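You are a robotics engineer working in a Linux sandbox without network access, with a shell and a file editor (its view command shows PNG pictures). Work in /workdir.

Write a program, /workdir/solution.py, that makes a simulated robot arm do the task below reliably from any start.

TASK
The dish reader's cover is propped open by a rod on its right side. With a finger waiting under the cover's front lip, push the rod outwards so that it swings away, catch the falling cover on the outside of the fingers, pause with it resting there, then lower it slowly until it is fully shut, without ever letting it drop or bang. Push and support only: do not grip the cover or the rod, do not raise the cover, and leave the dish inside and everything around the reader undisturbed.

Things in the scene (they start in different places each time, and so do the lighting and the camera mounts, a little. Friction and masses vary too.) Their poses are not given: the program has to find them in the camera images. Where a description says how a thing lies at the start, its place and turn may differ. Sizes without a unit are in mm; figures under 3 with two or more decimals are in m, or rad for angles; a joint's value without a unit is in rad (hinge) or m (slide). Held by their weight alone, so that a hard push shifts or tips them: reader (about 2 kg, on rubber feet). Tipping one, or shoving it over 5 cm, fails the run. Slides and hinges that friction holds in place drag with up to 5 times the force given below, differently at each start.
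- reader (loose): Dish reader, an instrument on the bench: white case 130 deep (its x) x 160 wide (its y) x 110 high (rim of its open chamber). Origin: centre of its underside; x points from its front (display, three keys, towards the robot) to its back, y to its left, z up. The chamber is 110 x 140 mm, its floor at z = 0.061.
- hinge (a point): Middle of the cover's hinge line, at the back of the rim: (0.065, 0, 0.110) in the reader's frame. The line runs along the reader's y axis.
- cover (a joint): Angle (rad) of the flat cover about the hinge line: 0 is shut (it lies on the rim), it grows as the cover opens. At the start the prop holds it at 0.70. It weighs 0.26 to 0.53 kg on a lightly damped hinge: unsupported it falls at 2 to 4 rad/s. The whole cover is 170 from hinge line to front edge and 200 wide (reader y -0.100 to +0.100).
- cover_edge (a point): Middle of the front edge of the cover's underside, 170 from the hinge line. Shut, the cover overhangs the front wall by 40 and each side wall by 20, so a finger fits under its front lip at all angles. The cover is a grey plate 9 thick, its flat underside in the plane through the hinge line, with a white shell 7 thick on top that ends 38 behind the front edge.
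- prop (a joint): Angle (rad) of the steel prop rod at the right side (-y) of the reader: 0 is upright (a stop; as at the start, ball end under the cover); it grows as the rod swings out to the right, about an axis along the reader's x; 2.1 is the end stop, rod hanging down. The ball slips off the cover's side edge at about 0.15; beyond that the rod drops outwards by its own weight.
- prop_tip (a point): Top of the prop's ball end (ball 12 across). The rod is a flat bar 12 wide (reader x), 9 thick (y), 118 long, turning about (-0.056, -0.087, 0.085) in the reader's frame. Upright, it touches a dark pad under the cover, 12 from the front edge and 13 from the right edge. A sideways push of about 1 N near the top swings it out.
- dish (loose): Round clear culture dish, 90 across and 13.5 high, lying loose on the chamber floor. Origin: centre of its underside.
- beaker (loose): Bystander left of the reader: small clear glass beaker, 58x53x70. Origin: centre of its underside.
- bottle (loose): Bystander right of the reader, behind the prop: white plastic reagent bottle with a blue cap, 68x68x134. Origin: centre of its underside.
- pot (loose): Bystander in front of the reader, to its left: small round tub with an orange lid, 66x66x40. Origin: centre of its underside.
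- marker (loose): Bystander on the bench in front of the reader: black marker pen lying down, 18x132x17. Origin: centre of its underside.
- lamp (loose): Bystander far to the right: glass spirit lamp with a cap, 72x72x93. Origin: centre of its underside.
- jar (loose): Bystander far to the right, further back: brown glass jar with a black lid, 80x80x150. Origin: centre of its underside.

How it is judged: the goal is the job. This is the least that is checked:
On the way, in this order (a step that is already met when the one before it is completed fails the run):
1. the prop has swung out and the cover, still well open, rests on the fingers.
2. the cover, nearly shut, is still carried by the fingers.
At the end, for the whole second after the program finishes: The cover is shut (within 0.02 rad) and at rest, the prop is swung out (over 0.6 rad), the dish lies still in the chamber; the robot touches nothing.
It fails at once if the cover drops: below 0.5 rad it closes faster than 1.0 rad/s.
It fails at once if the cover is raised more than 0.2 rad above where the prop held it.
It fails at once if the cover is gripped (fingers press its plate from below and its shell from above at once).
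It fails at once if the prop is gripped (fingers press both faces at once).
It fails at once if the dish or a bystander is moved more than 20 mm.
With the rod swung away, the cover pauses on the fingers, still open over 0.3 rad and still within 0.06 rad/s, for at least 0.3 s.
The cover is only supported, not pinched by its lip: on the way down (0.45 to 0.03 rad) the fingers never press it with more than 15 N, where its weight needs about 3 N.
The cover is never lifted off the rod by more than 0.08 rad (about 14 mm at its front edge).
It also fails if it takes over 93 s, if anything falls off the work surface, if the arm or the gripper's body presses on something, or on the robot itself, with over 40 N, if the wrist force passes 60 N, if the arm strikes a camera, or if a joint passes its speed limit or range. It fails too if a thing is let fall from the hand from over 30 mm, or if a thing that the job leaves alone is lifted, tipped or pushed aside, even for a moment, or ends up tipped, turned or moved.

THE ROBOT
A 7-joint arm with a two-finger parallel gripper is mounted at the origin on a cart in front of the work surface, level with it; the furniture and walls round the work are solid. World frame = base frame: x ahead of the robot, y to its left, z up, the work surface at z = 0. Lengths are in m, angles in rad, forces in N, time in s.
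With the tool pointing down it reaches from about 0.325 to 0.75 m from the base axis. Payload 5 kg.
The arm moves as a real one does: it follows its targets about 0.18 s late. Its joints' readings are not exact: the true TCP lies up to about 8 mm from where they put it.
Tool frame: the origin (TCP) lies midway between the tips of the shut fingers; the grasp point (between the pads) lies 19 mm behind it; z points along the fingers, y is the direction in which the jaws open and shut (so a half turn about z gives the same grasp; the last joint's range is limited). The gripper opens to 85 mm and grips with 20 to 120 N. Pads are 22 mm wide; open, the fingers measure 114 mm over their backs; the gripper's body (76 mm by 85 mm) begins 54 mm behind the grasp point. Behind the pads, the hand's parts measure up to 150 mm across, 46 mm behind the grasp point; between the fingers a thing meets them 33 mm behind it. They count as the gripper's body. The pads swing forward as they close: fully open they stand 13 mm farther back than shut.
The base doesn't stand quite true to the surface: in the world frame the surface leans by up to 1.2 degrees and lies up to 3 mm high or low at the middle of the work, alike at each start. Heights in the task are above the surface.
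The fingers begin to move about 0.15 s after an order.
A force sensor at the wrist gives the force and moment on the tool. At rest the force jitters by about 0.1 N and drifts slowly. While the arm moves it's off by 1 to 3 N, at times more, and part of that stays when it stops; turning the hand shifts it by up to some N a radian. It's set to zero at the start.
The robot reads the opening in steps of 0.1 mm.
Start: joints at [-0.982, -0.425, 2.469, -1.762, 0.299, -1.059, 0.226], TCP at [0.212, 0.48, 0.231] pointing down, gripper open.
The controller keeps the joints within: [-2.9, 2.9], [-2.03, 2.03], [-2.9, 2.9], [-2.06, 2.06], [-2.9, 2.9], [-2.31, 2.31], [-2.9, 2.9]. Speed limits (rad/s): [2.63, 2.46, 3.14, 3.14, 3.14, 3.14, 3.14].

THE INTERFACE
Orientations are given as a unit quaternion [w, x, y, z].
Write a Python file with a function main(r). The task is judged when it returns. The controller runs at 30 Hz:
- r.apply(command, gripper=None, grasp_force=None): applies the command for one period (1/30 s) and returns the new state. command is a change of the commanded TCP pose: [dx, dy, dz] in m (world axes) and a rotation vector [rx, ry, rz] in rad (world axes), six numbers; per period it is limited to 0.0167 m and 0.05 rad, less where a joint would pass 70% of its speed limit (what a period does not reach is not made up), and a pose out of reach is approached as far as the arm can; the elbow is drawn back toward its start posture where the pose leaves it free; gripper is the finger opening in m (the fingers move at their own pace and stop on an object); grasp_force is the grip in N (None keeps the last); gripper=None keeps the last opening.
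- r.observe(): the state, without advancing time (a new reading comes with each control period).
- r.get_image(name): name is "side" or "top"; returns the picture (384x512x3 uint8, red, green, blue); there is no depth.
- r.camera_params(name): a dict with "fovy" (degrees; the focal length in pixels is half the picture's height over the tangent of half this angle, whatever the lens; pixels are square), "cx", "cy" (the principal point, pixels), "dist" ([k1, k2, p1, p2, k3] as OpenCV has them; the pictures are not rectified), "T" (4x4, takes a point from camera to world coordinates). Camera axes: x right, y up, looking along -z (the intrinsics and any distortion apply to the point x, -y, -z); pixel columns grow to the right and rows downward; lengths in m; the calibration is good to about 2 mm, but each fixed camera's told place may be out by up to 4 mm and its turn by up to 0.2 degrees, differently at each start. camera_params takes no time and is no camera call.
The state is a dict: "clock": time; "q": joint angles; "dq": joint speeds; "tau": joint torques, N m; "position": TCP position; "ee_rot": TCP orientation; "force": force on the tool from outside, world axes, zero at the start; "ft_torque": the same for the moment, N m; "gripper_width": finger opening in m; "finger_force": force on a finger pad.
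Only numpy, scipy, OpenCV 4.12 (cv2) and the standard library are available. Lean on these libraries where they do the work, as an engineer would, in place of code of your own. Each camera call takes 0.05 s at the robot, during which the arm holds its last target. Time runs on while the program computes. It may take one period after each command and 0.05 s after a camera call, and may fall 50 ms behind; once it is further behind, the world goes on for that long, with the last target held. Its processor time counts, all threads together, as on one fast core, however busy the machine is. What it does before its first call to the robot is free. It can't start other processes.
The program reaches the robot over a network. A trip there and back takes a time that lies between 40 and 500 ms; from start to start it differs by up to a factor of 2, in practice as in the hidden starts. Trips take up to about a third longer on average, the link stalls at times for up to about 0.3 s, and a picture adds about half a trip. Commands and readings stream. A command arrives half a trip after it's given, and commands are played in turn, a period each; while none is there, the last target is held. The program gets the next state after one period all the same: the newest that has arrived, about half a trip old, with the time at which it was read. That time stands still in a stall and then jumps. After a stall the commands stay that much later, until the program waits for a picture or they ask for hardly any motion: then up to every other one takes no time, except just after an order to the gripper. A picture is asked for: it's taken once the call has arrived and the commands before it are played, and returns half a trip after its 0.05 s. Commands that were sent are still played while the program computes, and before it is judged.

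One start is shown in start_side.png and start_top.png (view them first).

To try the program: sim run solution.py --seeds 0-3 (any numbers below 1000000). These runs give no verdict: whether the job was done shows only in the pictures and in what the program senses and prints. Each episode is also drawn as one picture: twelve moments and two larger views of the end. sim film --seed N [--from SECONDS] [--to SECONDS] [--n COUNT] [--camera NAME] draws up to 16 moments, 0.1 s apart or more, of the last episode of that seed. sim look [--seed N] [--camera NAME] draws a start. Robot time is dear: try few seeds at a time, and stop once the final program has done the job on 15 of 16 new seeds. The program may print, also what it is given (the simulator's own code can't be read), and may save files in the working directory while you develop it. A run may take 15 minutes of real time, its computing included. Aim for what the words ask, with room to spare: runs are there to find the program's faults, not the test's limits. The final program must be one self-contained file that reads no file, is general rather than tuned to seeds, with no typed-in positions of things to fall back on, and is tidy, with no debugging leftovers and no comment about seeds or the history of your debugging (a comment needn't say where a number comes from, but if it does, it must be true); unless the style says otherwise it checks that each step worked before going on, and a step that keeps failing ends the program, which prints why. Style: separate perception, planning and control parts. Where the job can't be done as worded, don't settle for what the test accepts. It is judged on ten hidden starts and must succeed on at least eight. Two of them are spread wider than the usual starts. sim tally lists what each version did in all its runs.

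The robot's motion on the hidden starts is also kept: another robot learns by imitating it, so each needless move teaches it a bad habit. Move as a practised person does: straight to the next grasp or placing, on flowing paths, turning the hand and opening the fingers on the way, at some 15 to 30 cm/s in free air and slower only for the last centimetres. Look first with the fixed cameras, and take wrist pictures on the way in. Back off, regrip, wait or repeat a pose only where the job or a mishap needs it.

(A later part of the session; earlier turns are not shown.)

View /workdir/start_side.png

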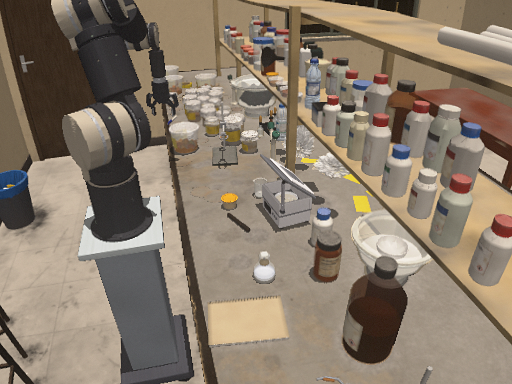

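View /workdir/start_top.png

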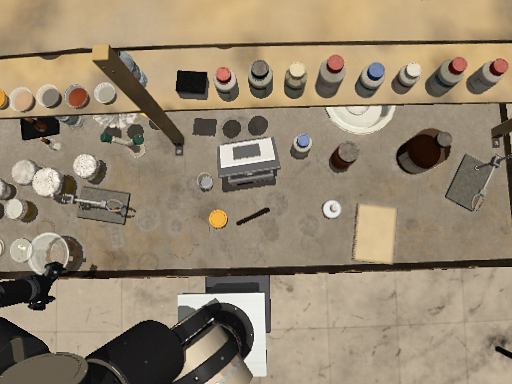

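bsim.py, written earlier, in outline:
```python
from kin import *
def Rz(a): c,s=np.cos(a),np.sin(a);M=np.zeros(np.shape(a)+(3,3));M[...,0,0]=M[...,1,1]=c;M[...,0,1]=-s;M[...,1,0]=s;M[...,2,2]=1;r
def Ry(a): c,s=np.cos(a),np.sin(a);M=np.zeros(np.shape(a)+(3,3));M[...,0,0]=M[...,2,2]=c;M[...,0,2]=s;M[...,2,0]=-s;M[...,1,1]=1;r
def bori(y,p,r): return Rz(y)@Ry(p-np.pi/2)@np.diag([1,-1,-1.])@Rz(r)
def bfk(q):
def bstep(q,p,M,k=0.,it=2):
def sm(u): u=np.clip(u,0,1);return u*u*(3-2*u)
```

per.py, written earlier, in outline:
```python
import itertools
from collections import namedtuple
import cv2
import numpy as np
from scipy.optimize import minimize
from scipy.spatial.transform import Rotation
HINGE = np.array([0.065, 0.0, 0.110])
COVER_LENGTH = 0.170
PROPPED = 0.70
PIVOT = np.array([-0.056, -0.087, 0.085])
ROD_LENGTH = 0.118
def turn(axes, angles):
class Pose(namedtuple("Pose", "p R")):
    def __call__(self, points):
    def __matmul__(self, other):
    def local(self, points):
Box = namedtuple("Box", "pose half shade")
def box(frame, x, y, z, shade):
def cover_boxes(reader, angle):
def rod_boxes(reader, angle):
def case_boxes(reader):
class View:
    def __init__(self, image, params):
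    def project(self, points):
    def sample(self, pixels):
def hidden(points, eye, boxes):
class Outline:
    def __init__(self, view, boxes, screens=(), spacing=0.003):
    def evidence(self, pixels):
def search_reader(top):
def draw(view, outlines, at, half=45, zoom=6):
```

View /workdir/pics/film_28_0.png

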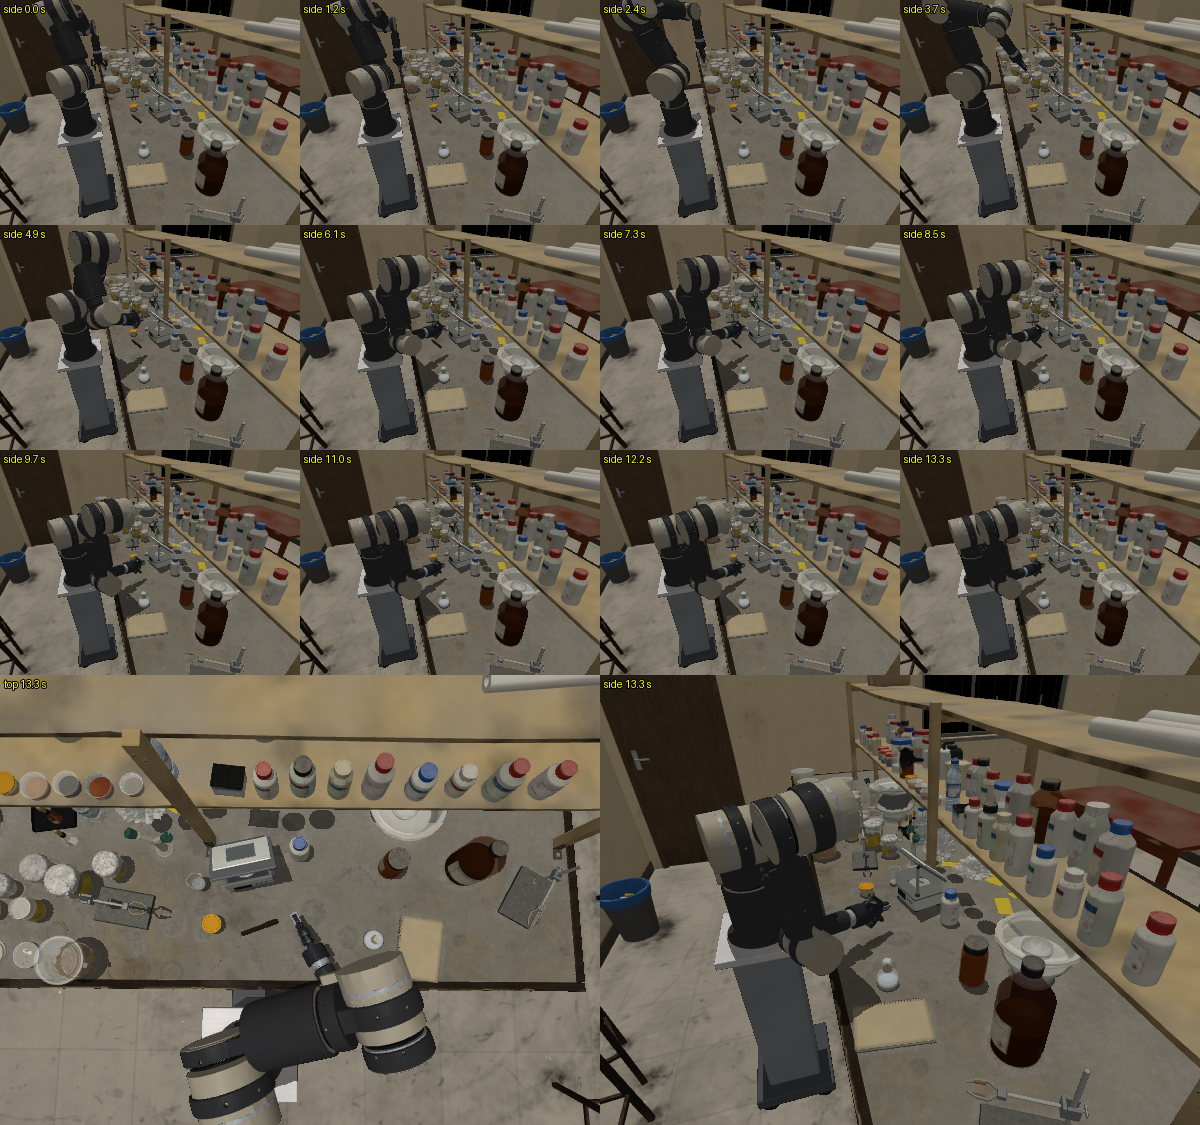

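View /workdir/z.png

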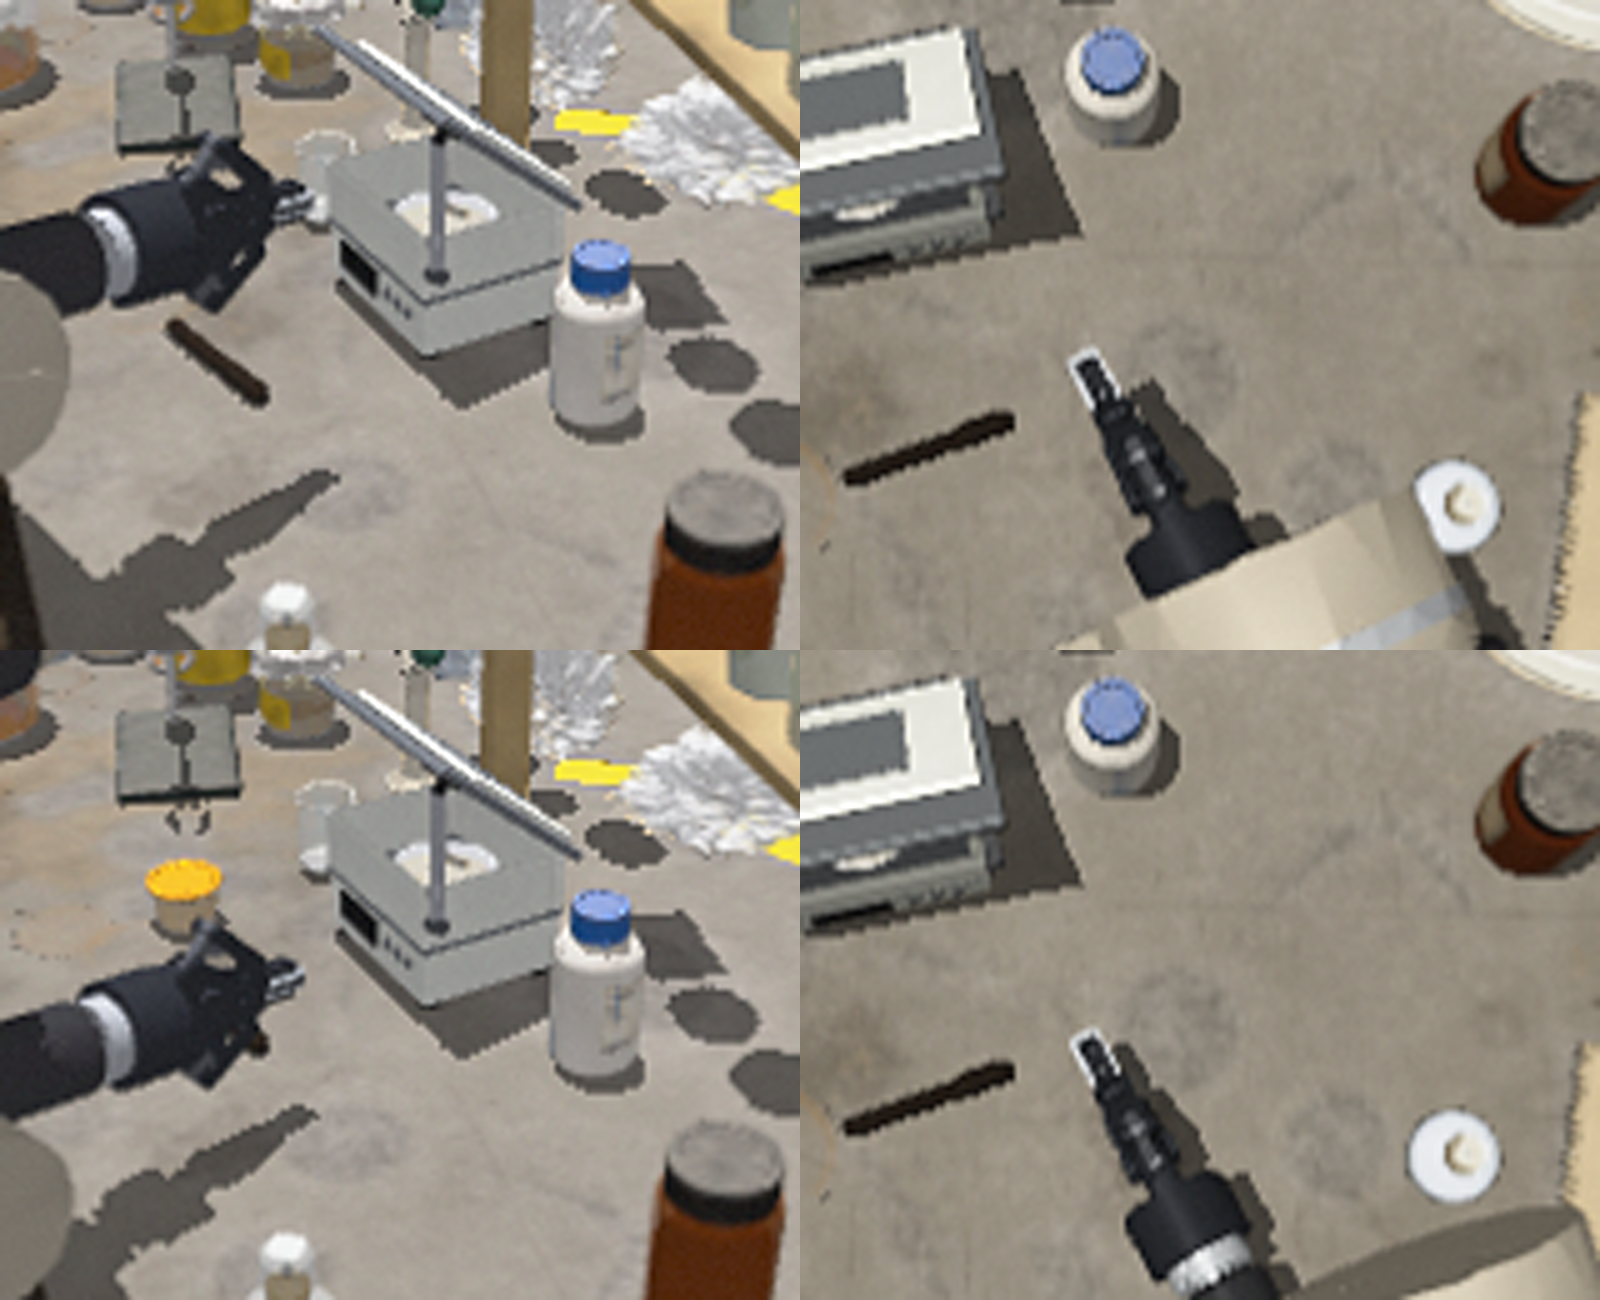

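```bash
cd /workdir; cat > ex3.py <<'E'
import numpy as np, pickle, time
from scipy.spatial.transform import Rotation as R
def ori(yaw,pitch,roll): return R.from_euler('z',yaw)*R.from_euler('y',-(np.pi/2-pitch))*R.from_euler('x',np.pi)*R.from_euler('z',roll)
def main(r):
    s=r.observe(); I=[]
    p=s['position'].copy(); Q=R.from_quat(s['ee_rot'],scalar_first=True)
    def go(w1,Q1,T):
        nonlocal p,Q
        Q0=Q;w0=p-Q.apply([0,0,.373]);dr=(Q1*Q.inv()).as_rotvec()
        for u in np.r_[np.linspace(0,1,int(T*30)),np.ones(10)]:
            u=u*u*(3-2*u);Qn=R.from_rotvec(dr*u)*Q0;pn=w0+(np.array(w1)-w0)*u+Qn.apply([0,0,.373])
            r.apply(np.r_[pn-p,(Qn*Q.inv()).as_rotvec()],gripper=0);p=pn;Q=Qn
        I.append(({n:(r.get_image(n),r.camera_params(n)) for n in('top',)},r.observe()))
        s=r.observe(); print(s['position'].round(4),p,s['q'].round(2))
    go([.27,.17,1.0],ori(-1.2,0,np.pi/2*-1),5)
    go([.27,.17,1.0],ori(-1.2,0,0),2)
    pickle.dump(I,open('data/ex3.pkl','wb'))
E
cat > chk.py <<'E'
from bsim import *
for ro in(-1.57,1.57):
  q=Q0[None];p,M,_,_=fk(Q0);w0=p-.373*M[:,2];M1=ori(-1.2,0,ro);dr=lg(M1@M.T);Qs=[]
  for u in np.linspace(0,1,100):
    Mu=rv(dr*u)@M;q,_=bstep(q,w0+(np.array([.27,.17,1.])-w0)*u+.373*Mu[:,2],Mu);Qs.append(q[0])
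  print(np.array(Qs)[::11],abs(np.diff(Qs,axis=0)).max())
E
python3 chk.py
```

```text
[[-0.982 -0.425  2.47  -1.763  0.299 -1.059  0.226]
 [-0.813 -0.283  2.281 -1.846  0.088 -1.232  0.352]
 [-0.411 -0.112  1.822 -1.897 -0.162 -1.453  0.419]
 [-0.369 -0.267  1.535 -1.855 -0.204 -1.551  0.214]
 [-0.397 -0.35   1.371 -1.81  -0.331 -1.633  0.067]
 [-0.453 -0.397  1.247 -1.751 -0.5   -1.674 -0.067]
 [-0.527 -0.416  1.149 -1.672 -0.687 -1.675 -0.19 ]
 [-0.617 -0.41   1.077 -1.567 -0.876 -1.642 -0.297]
 [-0.72  -0.38   1.037 -1.433 -1.058 -1.587 -0.384]
 [-0.84  -0.326  1.046 -1.263 -1.236 -1.528 -0.456]] 0.0914909413102114
[[-0.982 -0.425  2.47  -1.763  0.299 -1.059  0.226]
 [-0.946 -0.225  2.496 -1.785  0.275 -1.352  0.115]
 [-0.907 -0.018  2.541 -1.78   0.269 -1.681  0.064]
 [-0.901  0.157  2.623 -1.729  0.336 -2.032  0.059]
 [-0.939  0.265  2.707 -1.63   0.515 -2.382  0.096]
 [-1.087  0.269  2.797 -1.472  0.857 -2.737  0.195]
 [-1.685  0.111  3.253 -1.234  0.714 -3.01  -0.314]
 [ 0.616  1.114 -0.215 -4.943 13.533 -4.443 11.04 ]
 [ 0.596  0.971 -0.109 -5.102 13.753 -4.607 10.95 ]
 [ 0.562  0.807  0.007 -5.321 13.944 -4.748 10.843]] 9.809021370309567
```

```bash
cd /workdir; sim run ex3.py --seeds 0; python3 -c "
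from per import *
import pickle
I=pickle.load(open('data/ex3.pkl','rb'));A=[]
for d,s in I:
    v=View(*d['top']);M=Rotation.from_quat(s['ee_rot'],scalar_first=True).as_matrix();T=Pose(s['position'],M)
    k=0 if abs(M[2,0])<.5 else 1
    a,b=np.meshgrid(np.arange(-.2,.02,.0002),np.arange(-.07,.07,.0002));P=np.zeros(a.shape+(3,));P[...,2]=a;P[...,k]=b
    im=cv2.remap(v.image[...,::-1].copy(),np.float32(v.project(T(P))),None,cv2.INTER_CUBIC);im=np.uint8(255*(im/255)**.6)
    im[::50,::5]=(0,0,255);im[::5,::50]=(0,0,255);A.append(im);print(k,v.pose.local(s['position']))
cv2.imwrite('z.png',np.vstack(A))"
```

View /workdir/z.png

```text
seed 0: ran (10.52 s)
  peaks (forces smoothed over 0.04 s; joint_speed as a share of its limit): {'wrist_N': 0.54, 'joint_speed': 0.47}
  printed:
    [ 0.4049 -0.177   1.0004] [ 0.40515944 -0.17765058  1.        ] [-1.43 -0.66  1.03 -1.19 -0.61 -1.24 -0.67]
    [ 0.4054 -0.1776  1.0001] [ 0.40515944 -0.17765058  1.        ] [-1.69 -0.78  0.93 -1.09 -0.24 -1.18  0.71]
seed 0 drawn, picture: /workdir/pics/film_29_0.png
1 run
0 [ 0.02316715 -0.01249009  0.45225563]
1 [ 0.02370238 -0.01292334  0.45255948]
```

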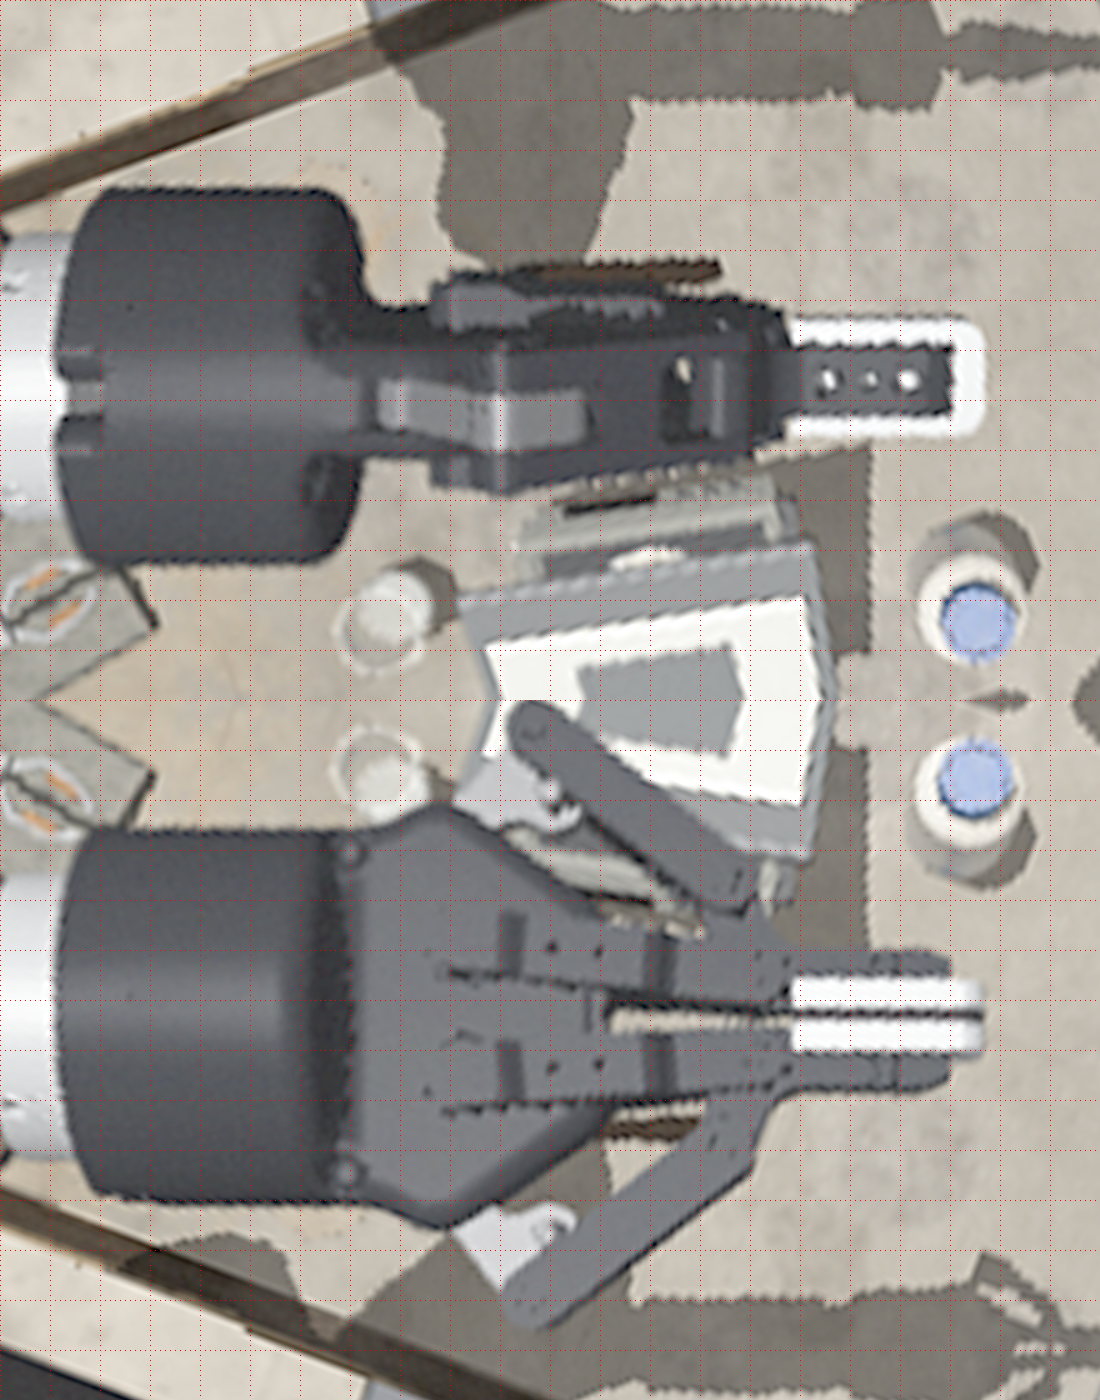

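```bash
cd /workdir; cat > f7.py <<'E'
from bsim import *
import itertools
L,I,C=pickle.load(open('data/ex2.pkl','rb'));I3=pickle.load(open('data/ex3.pkl','rb'))
p,M,_,_=fk(Q0);C3=[];idx=[]
for w1,M1,T in(([.27,.17,1.],ori(-1.2,0,-np.pi/2),5),([.27,.17,1.],ori(-1.2,0,0),2)):
    w0=p-.373*M[:,2];M0=M;dr=lg(M1@M.T)
    for u in np.r_[np.linspace(0,1,T*30),np.ones(10)]:
        u=u*u*(3-2*u);M=rv(dr*u)@M0;p=w0+(np.array(w1)-w0)*u+.373*M[:,2];C3.append((p,M))
    idx.append(len(C3)-1)
G=np.array(list(itertools.product([.002,.005,.01,.02,.05,.1],[.12,.15,.17,.2],[.001,.05,.1,.2,.4],[.003,.005,.0067,.01,.02,1])))
def sim(C):
    q=np.tile(Q0,(len(G),1));O=[]
    for p,M in C:
        q,_=bstep(q,p,M,0);J=bfk(q)[2];d=Q0-q;d=d-(np.linalg.pinv(J)@(J@d[...,None]))[...,0];d*=G[:,:1]
        d*=np.minimum(1,G[:,3]/(abs(d).max(1)+1e-9))[:,None]
        q=q+d*np.clip(((LIM-abs(q)).min(1)-G[:,1])/G[:,2],0,1)[:,None];O.append(q)
    return np.array(O)
O=sim(C);O3=sim(C3);Pc=np.array([c[0] for c in C])
e=np.stack([np.linalg.norm(O[np.linalg.norm(Pc-s['position'],axis=1).argmin()]-s['q'],axis=1) for s in L[40:160:10]]).mean(0)
E=np.c_[e,np.linalg.norm(O[169]-I[0][1]['q'],axis=1),np.linalg.norm(O[-1]-I[1][1]['q'],axis=1),np.linalg.norm(O3[idx[0]]-I3[0][1]['q'],axis=1),np.linalg.norm(O3[-1]-I3[1][1]['q'],axis=1)]
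for i in np.argsort(E.sum(1))[:12]:print(G[i],E[i])
E
python3 f7.py
```

```text
[0.05 0.15 0.4  1.  ] [0.042 0.008 0.006 0.187 0.268]
[0.05 0.12 0.4  0.02] [0.049 0.036 0.008 0.187 0.268]
[0.05 0.15 0.2  0.02] [0.056 0.03  0.032 0.186 0.268]
[0.05 0.17 0.2  1.  ] [0.046 0.014 0.062 0.186 0.268]
[0.1  0.17 0.4  1.  ] [0.046 0.014 0.062 0.177 0.277]
[0.02 0.15 0.2  1.  ] [0.043 0.003 0.015 0.268 0.254]
[0.05  0.12  0.2   0.007] [0.052 0.032 0.043 0.189 0.268]
[0.05 0.12 0.2  0.01] [0.07  0.049 0.013 0.186 0.268]
[0.1  0.12 0.4  0.02] [0.07  0.049 0.013 0.177 0.277]
[0.05 0.15 0.2  1.  ] [0.056 0.031 0.053 0.186 0.268]
[0.1  0.15 0.4  1.  ] [0.056 0.031 0.053 0.177 0.277]
[0.1   0.12  0.2   0.007] [0.064 0.038 0.039 0.177 0.277]
```

```bash
cd /workdir; cat > per2.py <<'E'
from per import *
import glob,pickle,time
np.set_printoptions(suppress=True,linewidth=200,precision=2)
def climb(score, n, step):
    simplex = np.vstack([np.zeros(n), np.eye(n) * step])
    return minimize(lambda v: -score(v), np.zeros(n), method="Nelder-Mead", options=dict(initial_simplex=simplex, xatol=0.03, fatol=0.02)).x
def parts(rd): return cover_boxes(rd, .7) + rod_boxes(rd, 0) + case_boxes(rd)
def fit(top,side,rd):
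    shifts=np.mgrid[-5:5.1:.5,-5:5.1:.5].reshape(2,-1).T
    for rnd in range(2):
        O=[Outline(v,parts(rd)) for v in (top,side)];Lc=[rd.local(o.points) for o in O];c=np.array([0,0,.16])
        def moved(v):
            M=Rotation.from_rotvec(np.array([v[5],v[6],v[2]])*.01).as_matrix()
            return rd@Pose(c-M@c+np.r_[v[:2],0]*1e-3,M)
        def sc(v,ks):
            m=moved(v);return sum(O[k].evidence(O[k].view.project(m(Lc[k]))[None]+k*v[3:5]*.3)[0] for k in ks)
        if rnd==0:
            v=climb(lambda v:sc(np.r_[v,0,0,0,0],[0]),3,2);rd=moved(np.r_[v,0,0,0,0])
            o=Outline(side,parts(rd));side.centre=side.centre+shifts[o.evidence(side.project(o.points)+shifts[:,None]).argmax()]
        else:
            v=climb(lambda v:sc(v,[0,1]),7,1);rd=moved(v);side.centre=side.centre+v[3:5]*.3
    return rd,[sc(v,[k])/O[k].length for k in(0,1)]
if __name__=='__main__':
  A=[];T=[];E={}
  for f in sorted(glob.glob('data/g_*')):
    d = pickle.load(open(f, 'rb'))
    top, side = View(*d['top']), View(*d['side']);c0=side.centre.copy()
    s, p, yaw = search_reader(top); t = time.process_time();rd,q=fit(top,side,Pose(p, turn('z', yaw)))
    print(rd.p*1e3,'tilt',rd.R[:2,2]*57.3,'shift',side.centre-c0,np.array(q),'%.2f'%(time.process_time() - t));T.append(np.r_[rd.R[:2,2]*57.3,side.centre-c0])
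    A.append(np.hstack([draw(v, [Outline(v, parts(rd),spacing=.008)], rd([0, 0, .13]), zoom=4,half=40) for v in (top, side)]))
    # per-face offsets of the model
    for bi in range(5):
      for ax in range(3):
        for sg in(-1,1):
          for vi,v in enumerate((top,side)):
            e=[]
            for dl in np.arange(-6,6.1,1)*1e-3:
                B=parts(rd);b=B[bi];h=b.half.copy();h[ax]+=dl/2
                if h[ax]<=0 or ax==2 and bi<3: e.append(0);continue
                B[bi]=Box(Pose(b.pose(np.eye(3)[ax]*sg*dl/2),b.pose.R),h,b.shade);o=Outline(v,B);e.append(o.evidence(v.project(o.points)[None])[0])
            E[bi,ax,sg,vi]=E.get((bi,ax,sg,vi),0)+np.array(e)/26
  print(np.mean(T,0),np.std(T,0))
  for k,e in E.items():
    if e.max()>0:print(k,e.argmax()-6,(e-e.min()).round(1))
  cv2.imwrite('z.png', np.vstack([np.hstack(A[i:i + 2]) for i in range(6, 16, 2)]))
E
time python3 per2.py
```

View /workdir/z.png

```text
[610.11 -54.99   0.01] tilt [0.62 0.13] shift [-1.27 -0.48] [0.48 0.42] 0.08
[630.68   3.51   0.01] tilt [0.59 0.26] shift [2.25 2.51] [0.5 0.5] 0.07
[617.35  14.9    0.13] tilt [2.08 1.06] shift [-1.07  1.06] [0.45 0.28] 0.09
[543.55 -41.21   0.  ] tilt [-0.26  0.17] shift [0.96 1.1 ] [0.49 0.38] 0.08
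[631.16 -11.07   0.18] tilt [ 2.59 -0.73] shift [0.35 0.13] [0.43 0.34] 0.08
[573.05 -32.62   0.02] tilt [-0.52  0.6 ] shift [0.71 0.35] [0.5  0.48] 0.08
[486.56 166.48   0.05] tilt [0.77 1.28] shift [1.35 1.94] [0.43 0.36] 0.07
[514.34  92.42   0.  ] tilt [-0.35 -0.22] shift [-1.51  1.46] [0.4  0.42] 0.06
[ 588.47 -120.89    0.01] tilt [0.47 0.32] shift [0.89 0.36] [0.47 0.39] 0.08
[557.69   1.87   0.02] tilt [0.16 0.78] shift [-1.57  1.49] [0.39 0.41] 0.07
[ 557.39 -190.21    0.02] tilt [0.51 0.69] shift [-0.31 -0.09] [0.46 0.39] 0.09
[ 636.37 -118.33    0.01] tilt [0.23 0.57] shift [ 1.52 -0.95] [0.43 0.39] 0.07
[586.81 -32.62   0.03] tilt [ 0.85 -0.55] shift [-0.58  1.43] [0.62 0.44] 0.08
[620.11   7.01   0.01] tilt [ 0.76 -0.11] shift [-1.05  0.4 ] [0.45 0.36] 0.07
[550.33   3.87   0.04] tilt [0.45 1.25] shift [0.86 2.34] [0.5  0.41] 0.09
[570.79 -91.8    0.01] tilt [-0.15  0.59] shift [-0.27  1.3 ] [0.41 0.41] 0.08
[501.9   40.17   0.  ] tilt [ 0.34 -0.11] shift [1.13 1.38] [0.51 0.45] 0.07
[628.72 -82.3    0.01] tilt [0.55 0.35] shift [0.51 1.94] [0.48 0.48] 0.08
[541.58 -31.95   0.01] tilt [0.23 0.51] shift [-0.47  0.12] [0.48 0.45] 0.07
[600.78 -53.73   0.02] tilt [-0.16  0.93] shift [0.9  1.88] [0.51 0.47] 0.07
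[ 567.35 -117.4     0.01] tilt [0.3  0.57] shift [-1.35  2.62] [0.49 0.4 ] 0.08
[550.22 -81.31   0.02] tilt [0.34 0.75] shift [1.16 1.51] [0.55 0.41] 0.08
[ 631.55 -129.04    0.02] tilt [0.46 0.68] shift [0.15 0.75] [0.49 0.44] 0.07
[549.76 -24.26   0.02] tilt [0.06 0.87] shift [-0.45  0.75] [0.47 0.4 ] 0.07
[ 537.51 -178.8     0.08] tilt [1.07 1.39] shift [ 1.43 -0.86] [0.37 0.32] 0.08
[ 528.67 -177.29    0.01] tilt [ 0.33 -0.4 ] shift [1.82 1.9 ] [0.47 0.4 ] 0.07
[0.47 0.45 0.23 1.01] [0.66 0.55 1.1  0.97]
(0, 0, -1, 0) 1 [ 0.   1.5  3.   5.5  9.5 12.8 15.2 16.6 16.5 15.8 14.9 13.5 11.9]
(0, 0, -1, 1) 2 [0.  1.1 1.9 2.7 4.  4.8 5.6 6.4 6.5 6.3 6.3 5.8 5.2]
(0, 0, 1, 0) 6 [0.  0.5 0.5 0.5 0.9 0.9 2.5 3.2 3.4 3.8 4.5 5.4 7.6]
(0, 0, 1, 1) 6 [0.  0.5 0.5 0.6 0.9 0.9 1.  1.7 1.5 2.1 2.3 2.7 2.9]
(0, 1, -1, 0) 1 [ 0.   0.6  1.5  2.9  5.1  7.4  9.4 10.7 10.5  9.6  8.1  5.9  3.7]
(0, 1, -1, 1) 2 [0.  1.1 2.2 3.3 4.5 5.3 6.  6.5 6.5 6.4 6.2 5.6 4.9]
(0, 1, 1, 0) 1 [ 0.   1.   2.8  6.1  9.7 11.9 12.8 12.8 11.8 10.2  8.6  6.5  4.9]
(0, 1, 1, 1) 1 [0.  0.2 0.2 0.2 0.3 0.3 0.2 0.3 0.2 0.2 0.3 0.3 0.2]
(1, 0, -1, 0) -4 [34.1 35.1 35.9 35.  33.  30.8 26.9 22.1 17.7 12.4  7.4  3.6  0. ]
(1, 0, -1, 1) -3 [ 8.4  9.2 10.4 10.5 10.2 10.2  9.2  7.7  6.7  4.7  2.8  1.7  0. ]
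(1, 0, 1, 0) -4 [43.7 43.8 44.1 43.  40.9 38.9 35.3 28.9 24.1 17.9 11.4  5.8  0. ]
(1, 0, 1, 1) -4 [10.9 11.  11.6 11.1 10.2  9.8  8.8  7.2  6.2  4.5  2.6  1.6  0. ]
(1, 1, -1, 0) -2 [ 5.2  9.1 11.6 13.3 14.9 14.7 14.3 11.7  8.6  6.1  3.1  1.   0. ]
(1, 1, -1, 1) -5 [6.7 6.9 6.5 6.  5.9 5.  4.6 3.4 2.3 1.7 0.7 0.  0.1]
(1, 1, 1, 0) 0 [12.4 16.2 18.8 20.6 22.7 23.1 23.5 21.4 17.8 13.8  8.1  2.9  0. ]
(1, 1, 1, 1) 0 [0.  0.7 0.7 0.8 1.3 1.2 1.6 1.4 1.1 1.2 0.8 0.3 0.3]
(2, 0, -1, 0) 0 [0.  1.2 2.1 3.6 4.  4.2 4.9 4.5 3.9 3.8 2.6 2.  0.5]
(2, 0, -1, 1) 3 [0.  0.5 1.  2.2 2.5 2.7 3.6 3.6 3.5 3.9 3.6 3.8 3.2]
(2, 0, 1, 0) 0 [0.  1.5 2.7 4.4 5.  5.4 6.3 6.2 5.9 6.1 5.4 5.1 3.7]
(2, 0, 1, 1) 0 [0.3 0.8 1.1 2.1 2.2 2.2 2.7 2.  1.5 1.7 1.  0.9 0. ]
(2, 1, -1, 0) 0 [0.  2.6 4.1 5.4 7.4 7.9 9.1 8.7 7.8 7.6 6.  4.1 3.4]
(2, 1, -1, 1) 3 [0.  0.7 1.  1.2 1.7 1.8 2.3 2.3 2.3 2.6 2.5 2.2 2.4]
(2, 1, 1, 0) 0 [0.  2.6 4.1 5.3 7.4 7.9 9.2 8.9 8.2 8.2 6.6 4.8 4. ]
(2, 1, 1, 1) 3 [0.  0.7 0.9 1.1 1.6 1.7 2.1 2.1 2.  2.3 2.1 1.9 2. ]
(3, 0, -1, 0) 3 [0.  0.2 0.3 1.  1.1 1.3 1.8 1.9 1.9 2.3 2.  1.8 1.8]
(3, 0, -1, 1) -1 [3.2 4.5 5.7 7.2 7.9 8.1 8.1 7.2 5.7 4.3 2.8 1.4 0. ]
(3, 0, 1, 0) 0 [0.2 0.1 0.  0.3 0.2 0.1 0.4 0.2 0.1 0.4 0.2 0.1 0.3]
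(3, 0, 1, 1) 0 [1.2 2.4 3.7 5.2 6.1 6.6 7.1 6.6 5.5 4.4 2.7 1.1 0. ]
(3, 1, -1, 0) 3 [0.  0.5 0.5 0.8 1.3 1.3 1.4 1.8 1.7 1.9 1.7 1.4 1.5]
(3, 1, -1, 1) 1 [0.  0.5 0.7 0.9 1.4 1.4 1.5 1.8 1.6 1.7 1.5 1.2 1.1]
(3, 1, 1, 0) 1 [0.  0.4 0.6 0.9 1.6 2.  2.4 3.  2.6 0.9 0.7 0.3 0.3]
(3, 1, 1, 1) -2 [1.9 2.7 2.9 3.1 3.4 3.3 3.2 3.3 2.9 1.4 0.8 0.2 0. ]
(3, 2, -1, 0) 5 [0.  0.  0.  0.1 0.1 0.2 0.2 0.2 0.3 0.3 0.3 0.4 0.4]
(3, 2, -1, 1) 5 [0.  0.  0.  0.7 0.9 1.8 2.2 2.7 3.5 3.9 4.1 4.7 4.7]
(3, 2, 1, 0) 5 [0.1 0.  0.  0.1 0.  0.1 0.1 0.  0.1 0.1 0.1 0.1 0.1]
(3, 2, 1, 1) 2 [0.1 0.2 0.  0.5 0.7 1.2 1.4 1.3 1.8 1.4 1.3 1.6 1.4]
(4, 0, -1, 0) -2 [ 6.3  8.2 11.2 13.7 14.9 14.7 13.4 11.2  8.4  5.3  2.9  1.2  0. ]
(4, 0, -1, 1) -1 [3.5 3.4 4.5 5.5 6.6 7.7 7.6 6.8 5.9 4.6 3.  1.7 0. ]
(4, 0, 1, 0) -1 [0.  0.  0.1 0.  0.  0.1 0.  0.  0.1 0.  0.  0.1 0. ]
(4, 0, 1, 1) -1 [1.6 2.1 3.1 3.6 3.8 4.1 4.  2.2 2.  1.2 0.5 0.2 0. ]
(4, 1, -1, 0) -1 [0.  0.3 1.  1.3 1.5 1.8 1.6 1.3 1.3 0.  0.3 0.7 1.3]
(4, 1, -1, 1) -1 [4.4 4.2 4.5 4.8 5.3 5.8 5.8 5.4 5.1 2.7 1.8 0.9 0. ]
(4, 1, 1, 0) -1 [0.7 0.9 1.5 1.8 1.8 2.1 1.8 1.4 1.4 0.9 0.5 0.4 0. ]
(4, 1, 1, 1) -4 [1.  1.  1.3 1.2 1.1 1.2 1.  0.7 0.7 0.4 0.2 0.2 0. ]
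(4, 2, -1, 0) -6 [2.5 2.4 2.2 2.  1.9 1.7 1.5 1.3 1.1 0.8 0.6 0.3 0. ]
(4, 2, -1, 1) 0 [4.3 3.1 2.5 2.8 4.3 5.3 5.6 5.5 4.5 3.2 2.3 1.1 0. ]
(4, 2, 1, 0) -5 [0.3 0.4 0.4 0.3 0.4 0.2 0.2 0.2 0.2 0.1 0.1 0.1 0. ]
(4, 2, 1, 1) -2 [3.2 3.8 3.8 3.8 4.2 4.1 3.9 1.  0.8 0.4 0.5 0.2 0. ]

real	0m52.261s
user	0m52.712s
sys	0m0.189s
```

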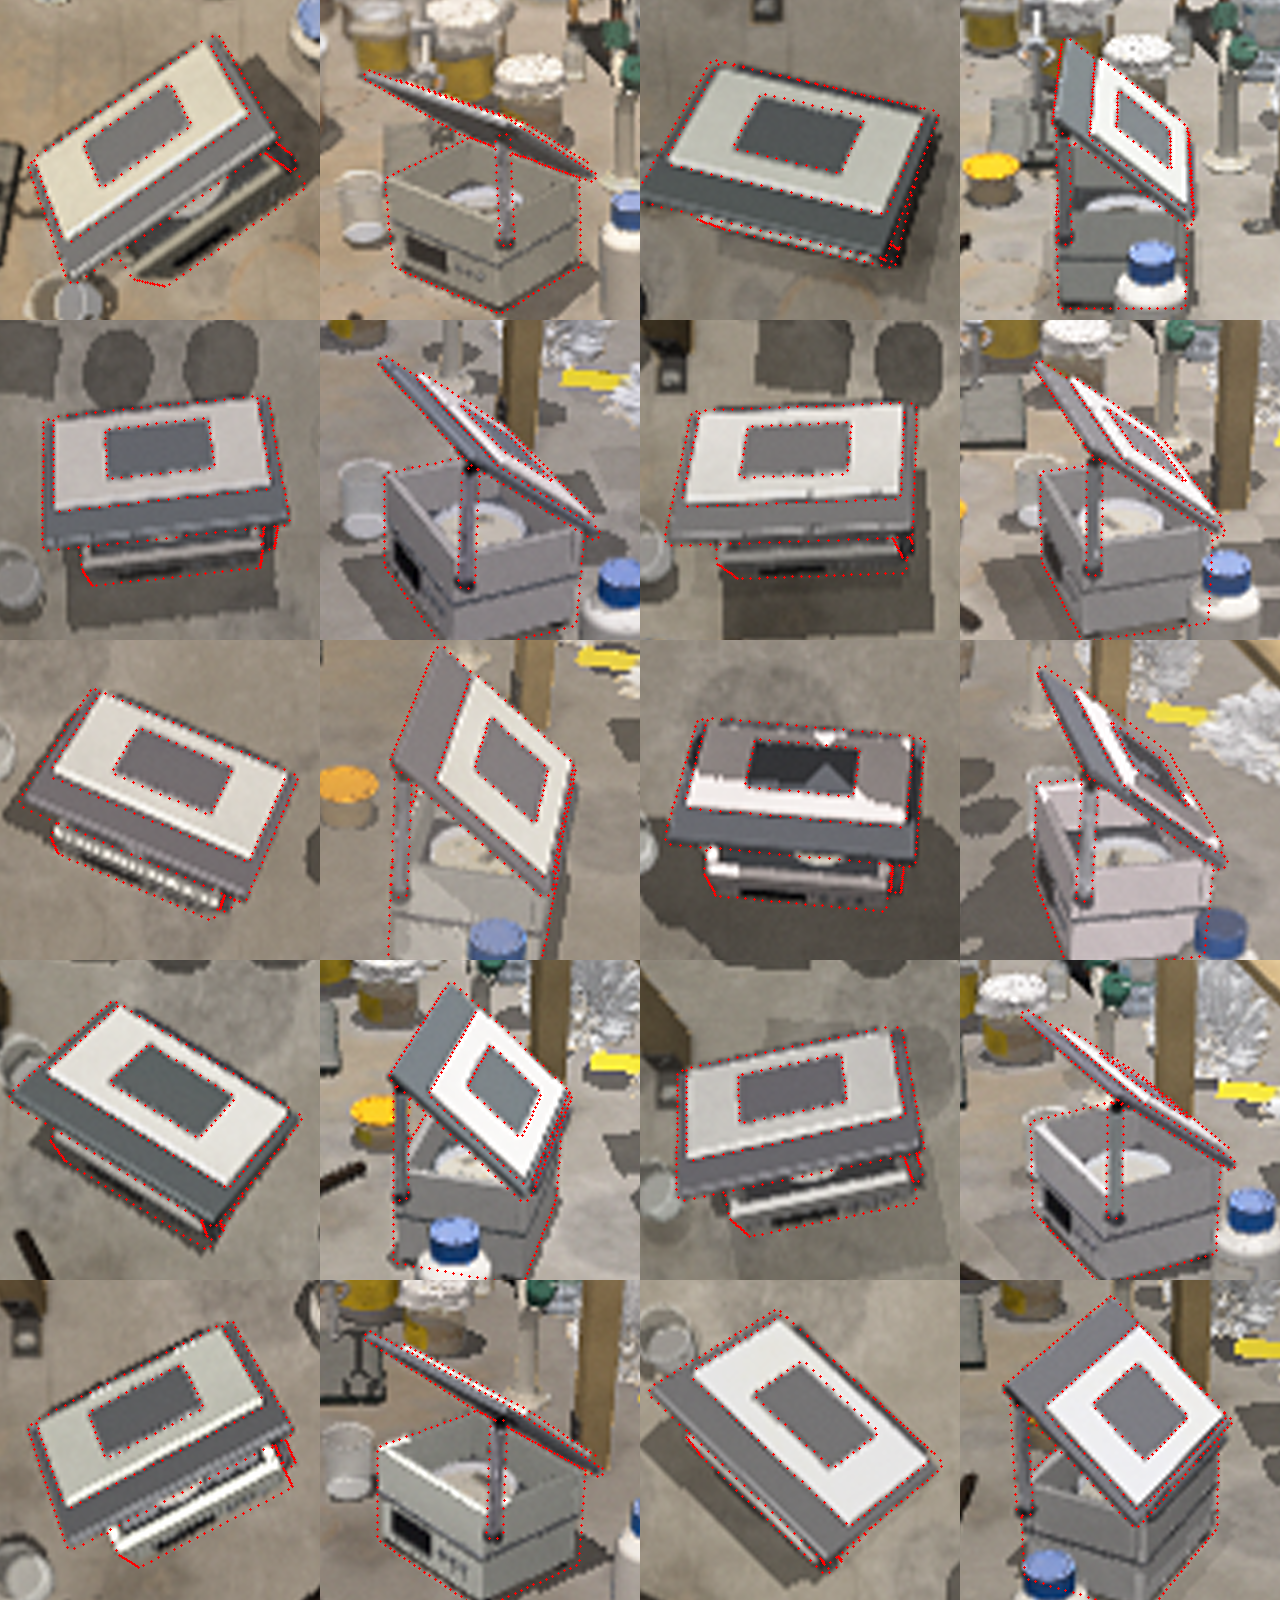

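```bash
cd /workdir; cat > avg.py <<'E'
from per2 import *
S=[0,0,0,0];n=0
for f in sorted(glob.glob('data/g_*')):
    d = pickle.load(open(f, 'rb'));top, side = View(*d['top']), View(*d['side'])
    s, p, yaw = search_reader(top);rd,q=fit(top,side,Pose(p, turn('z', yaw)))
    if abs(rd.R[:2,2]).max()>.018: continue
    n+=1;cv=rd@Pose(HINGE,turn('y',.7))
    def rect(v,F,P): return cv2.remap(v.image[...,::-1].astype(np.float32),np.float32(v.project(F(P))),None,cv2.INTER_CUBIC)
    a,b=np.meshgrid(np.arange(-.19,.02,.00025),np.arange(.03,-.11,-.00025))
    S[0]=S[0]+rect(top,cv,np.dstack([a,b,0*a+.016]))
    S[1]=S[1]+rect(side,cv,np.dstack([a,0*a-.1,b+.01]))
    a,b=np.meshgrid(np.arange(-.1,.11,.00025),np.arange(.13,-.01,-.00025))
    S[2]=S[2]+rect(side,rd,np.dstack([a,0*a-.08,b]))
    S[3]=S[3]+rect(side,rd,np.dstack([0*a-.065,-a,b]))*(yaw>0)*2.2
S=[np.uint8(np.clip(s/n,0,255)) for s in S]
for im in S: im[::40,::5]=(0,0,255);im[::5,::40]=(0,0,255)
cv2.imwrite('z.png',np.vstack([np.hstack(S[:2]),np.hstack(S[2:])]))
E
python3 avg.py
```

View /workdir/z.png

```text
Traceback (most recent call last):
  File "/workdir/avg.py", line 17, in <module>
    cv2.imwrite('z.png',np.vstack([np.hstack(S[:2]),np.hstack(S[2:])]))
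                        ~~~~~~~~~^^^^^^^^^^^^^^^^^^^^^^^^^^^^^^^^^^^^^
ValueError: all the input array dimensions except for the concatenation axis must match exactly, but along dimension 1, the array at index 0 has size 1680 and the array at index 1 has size 1682
```

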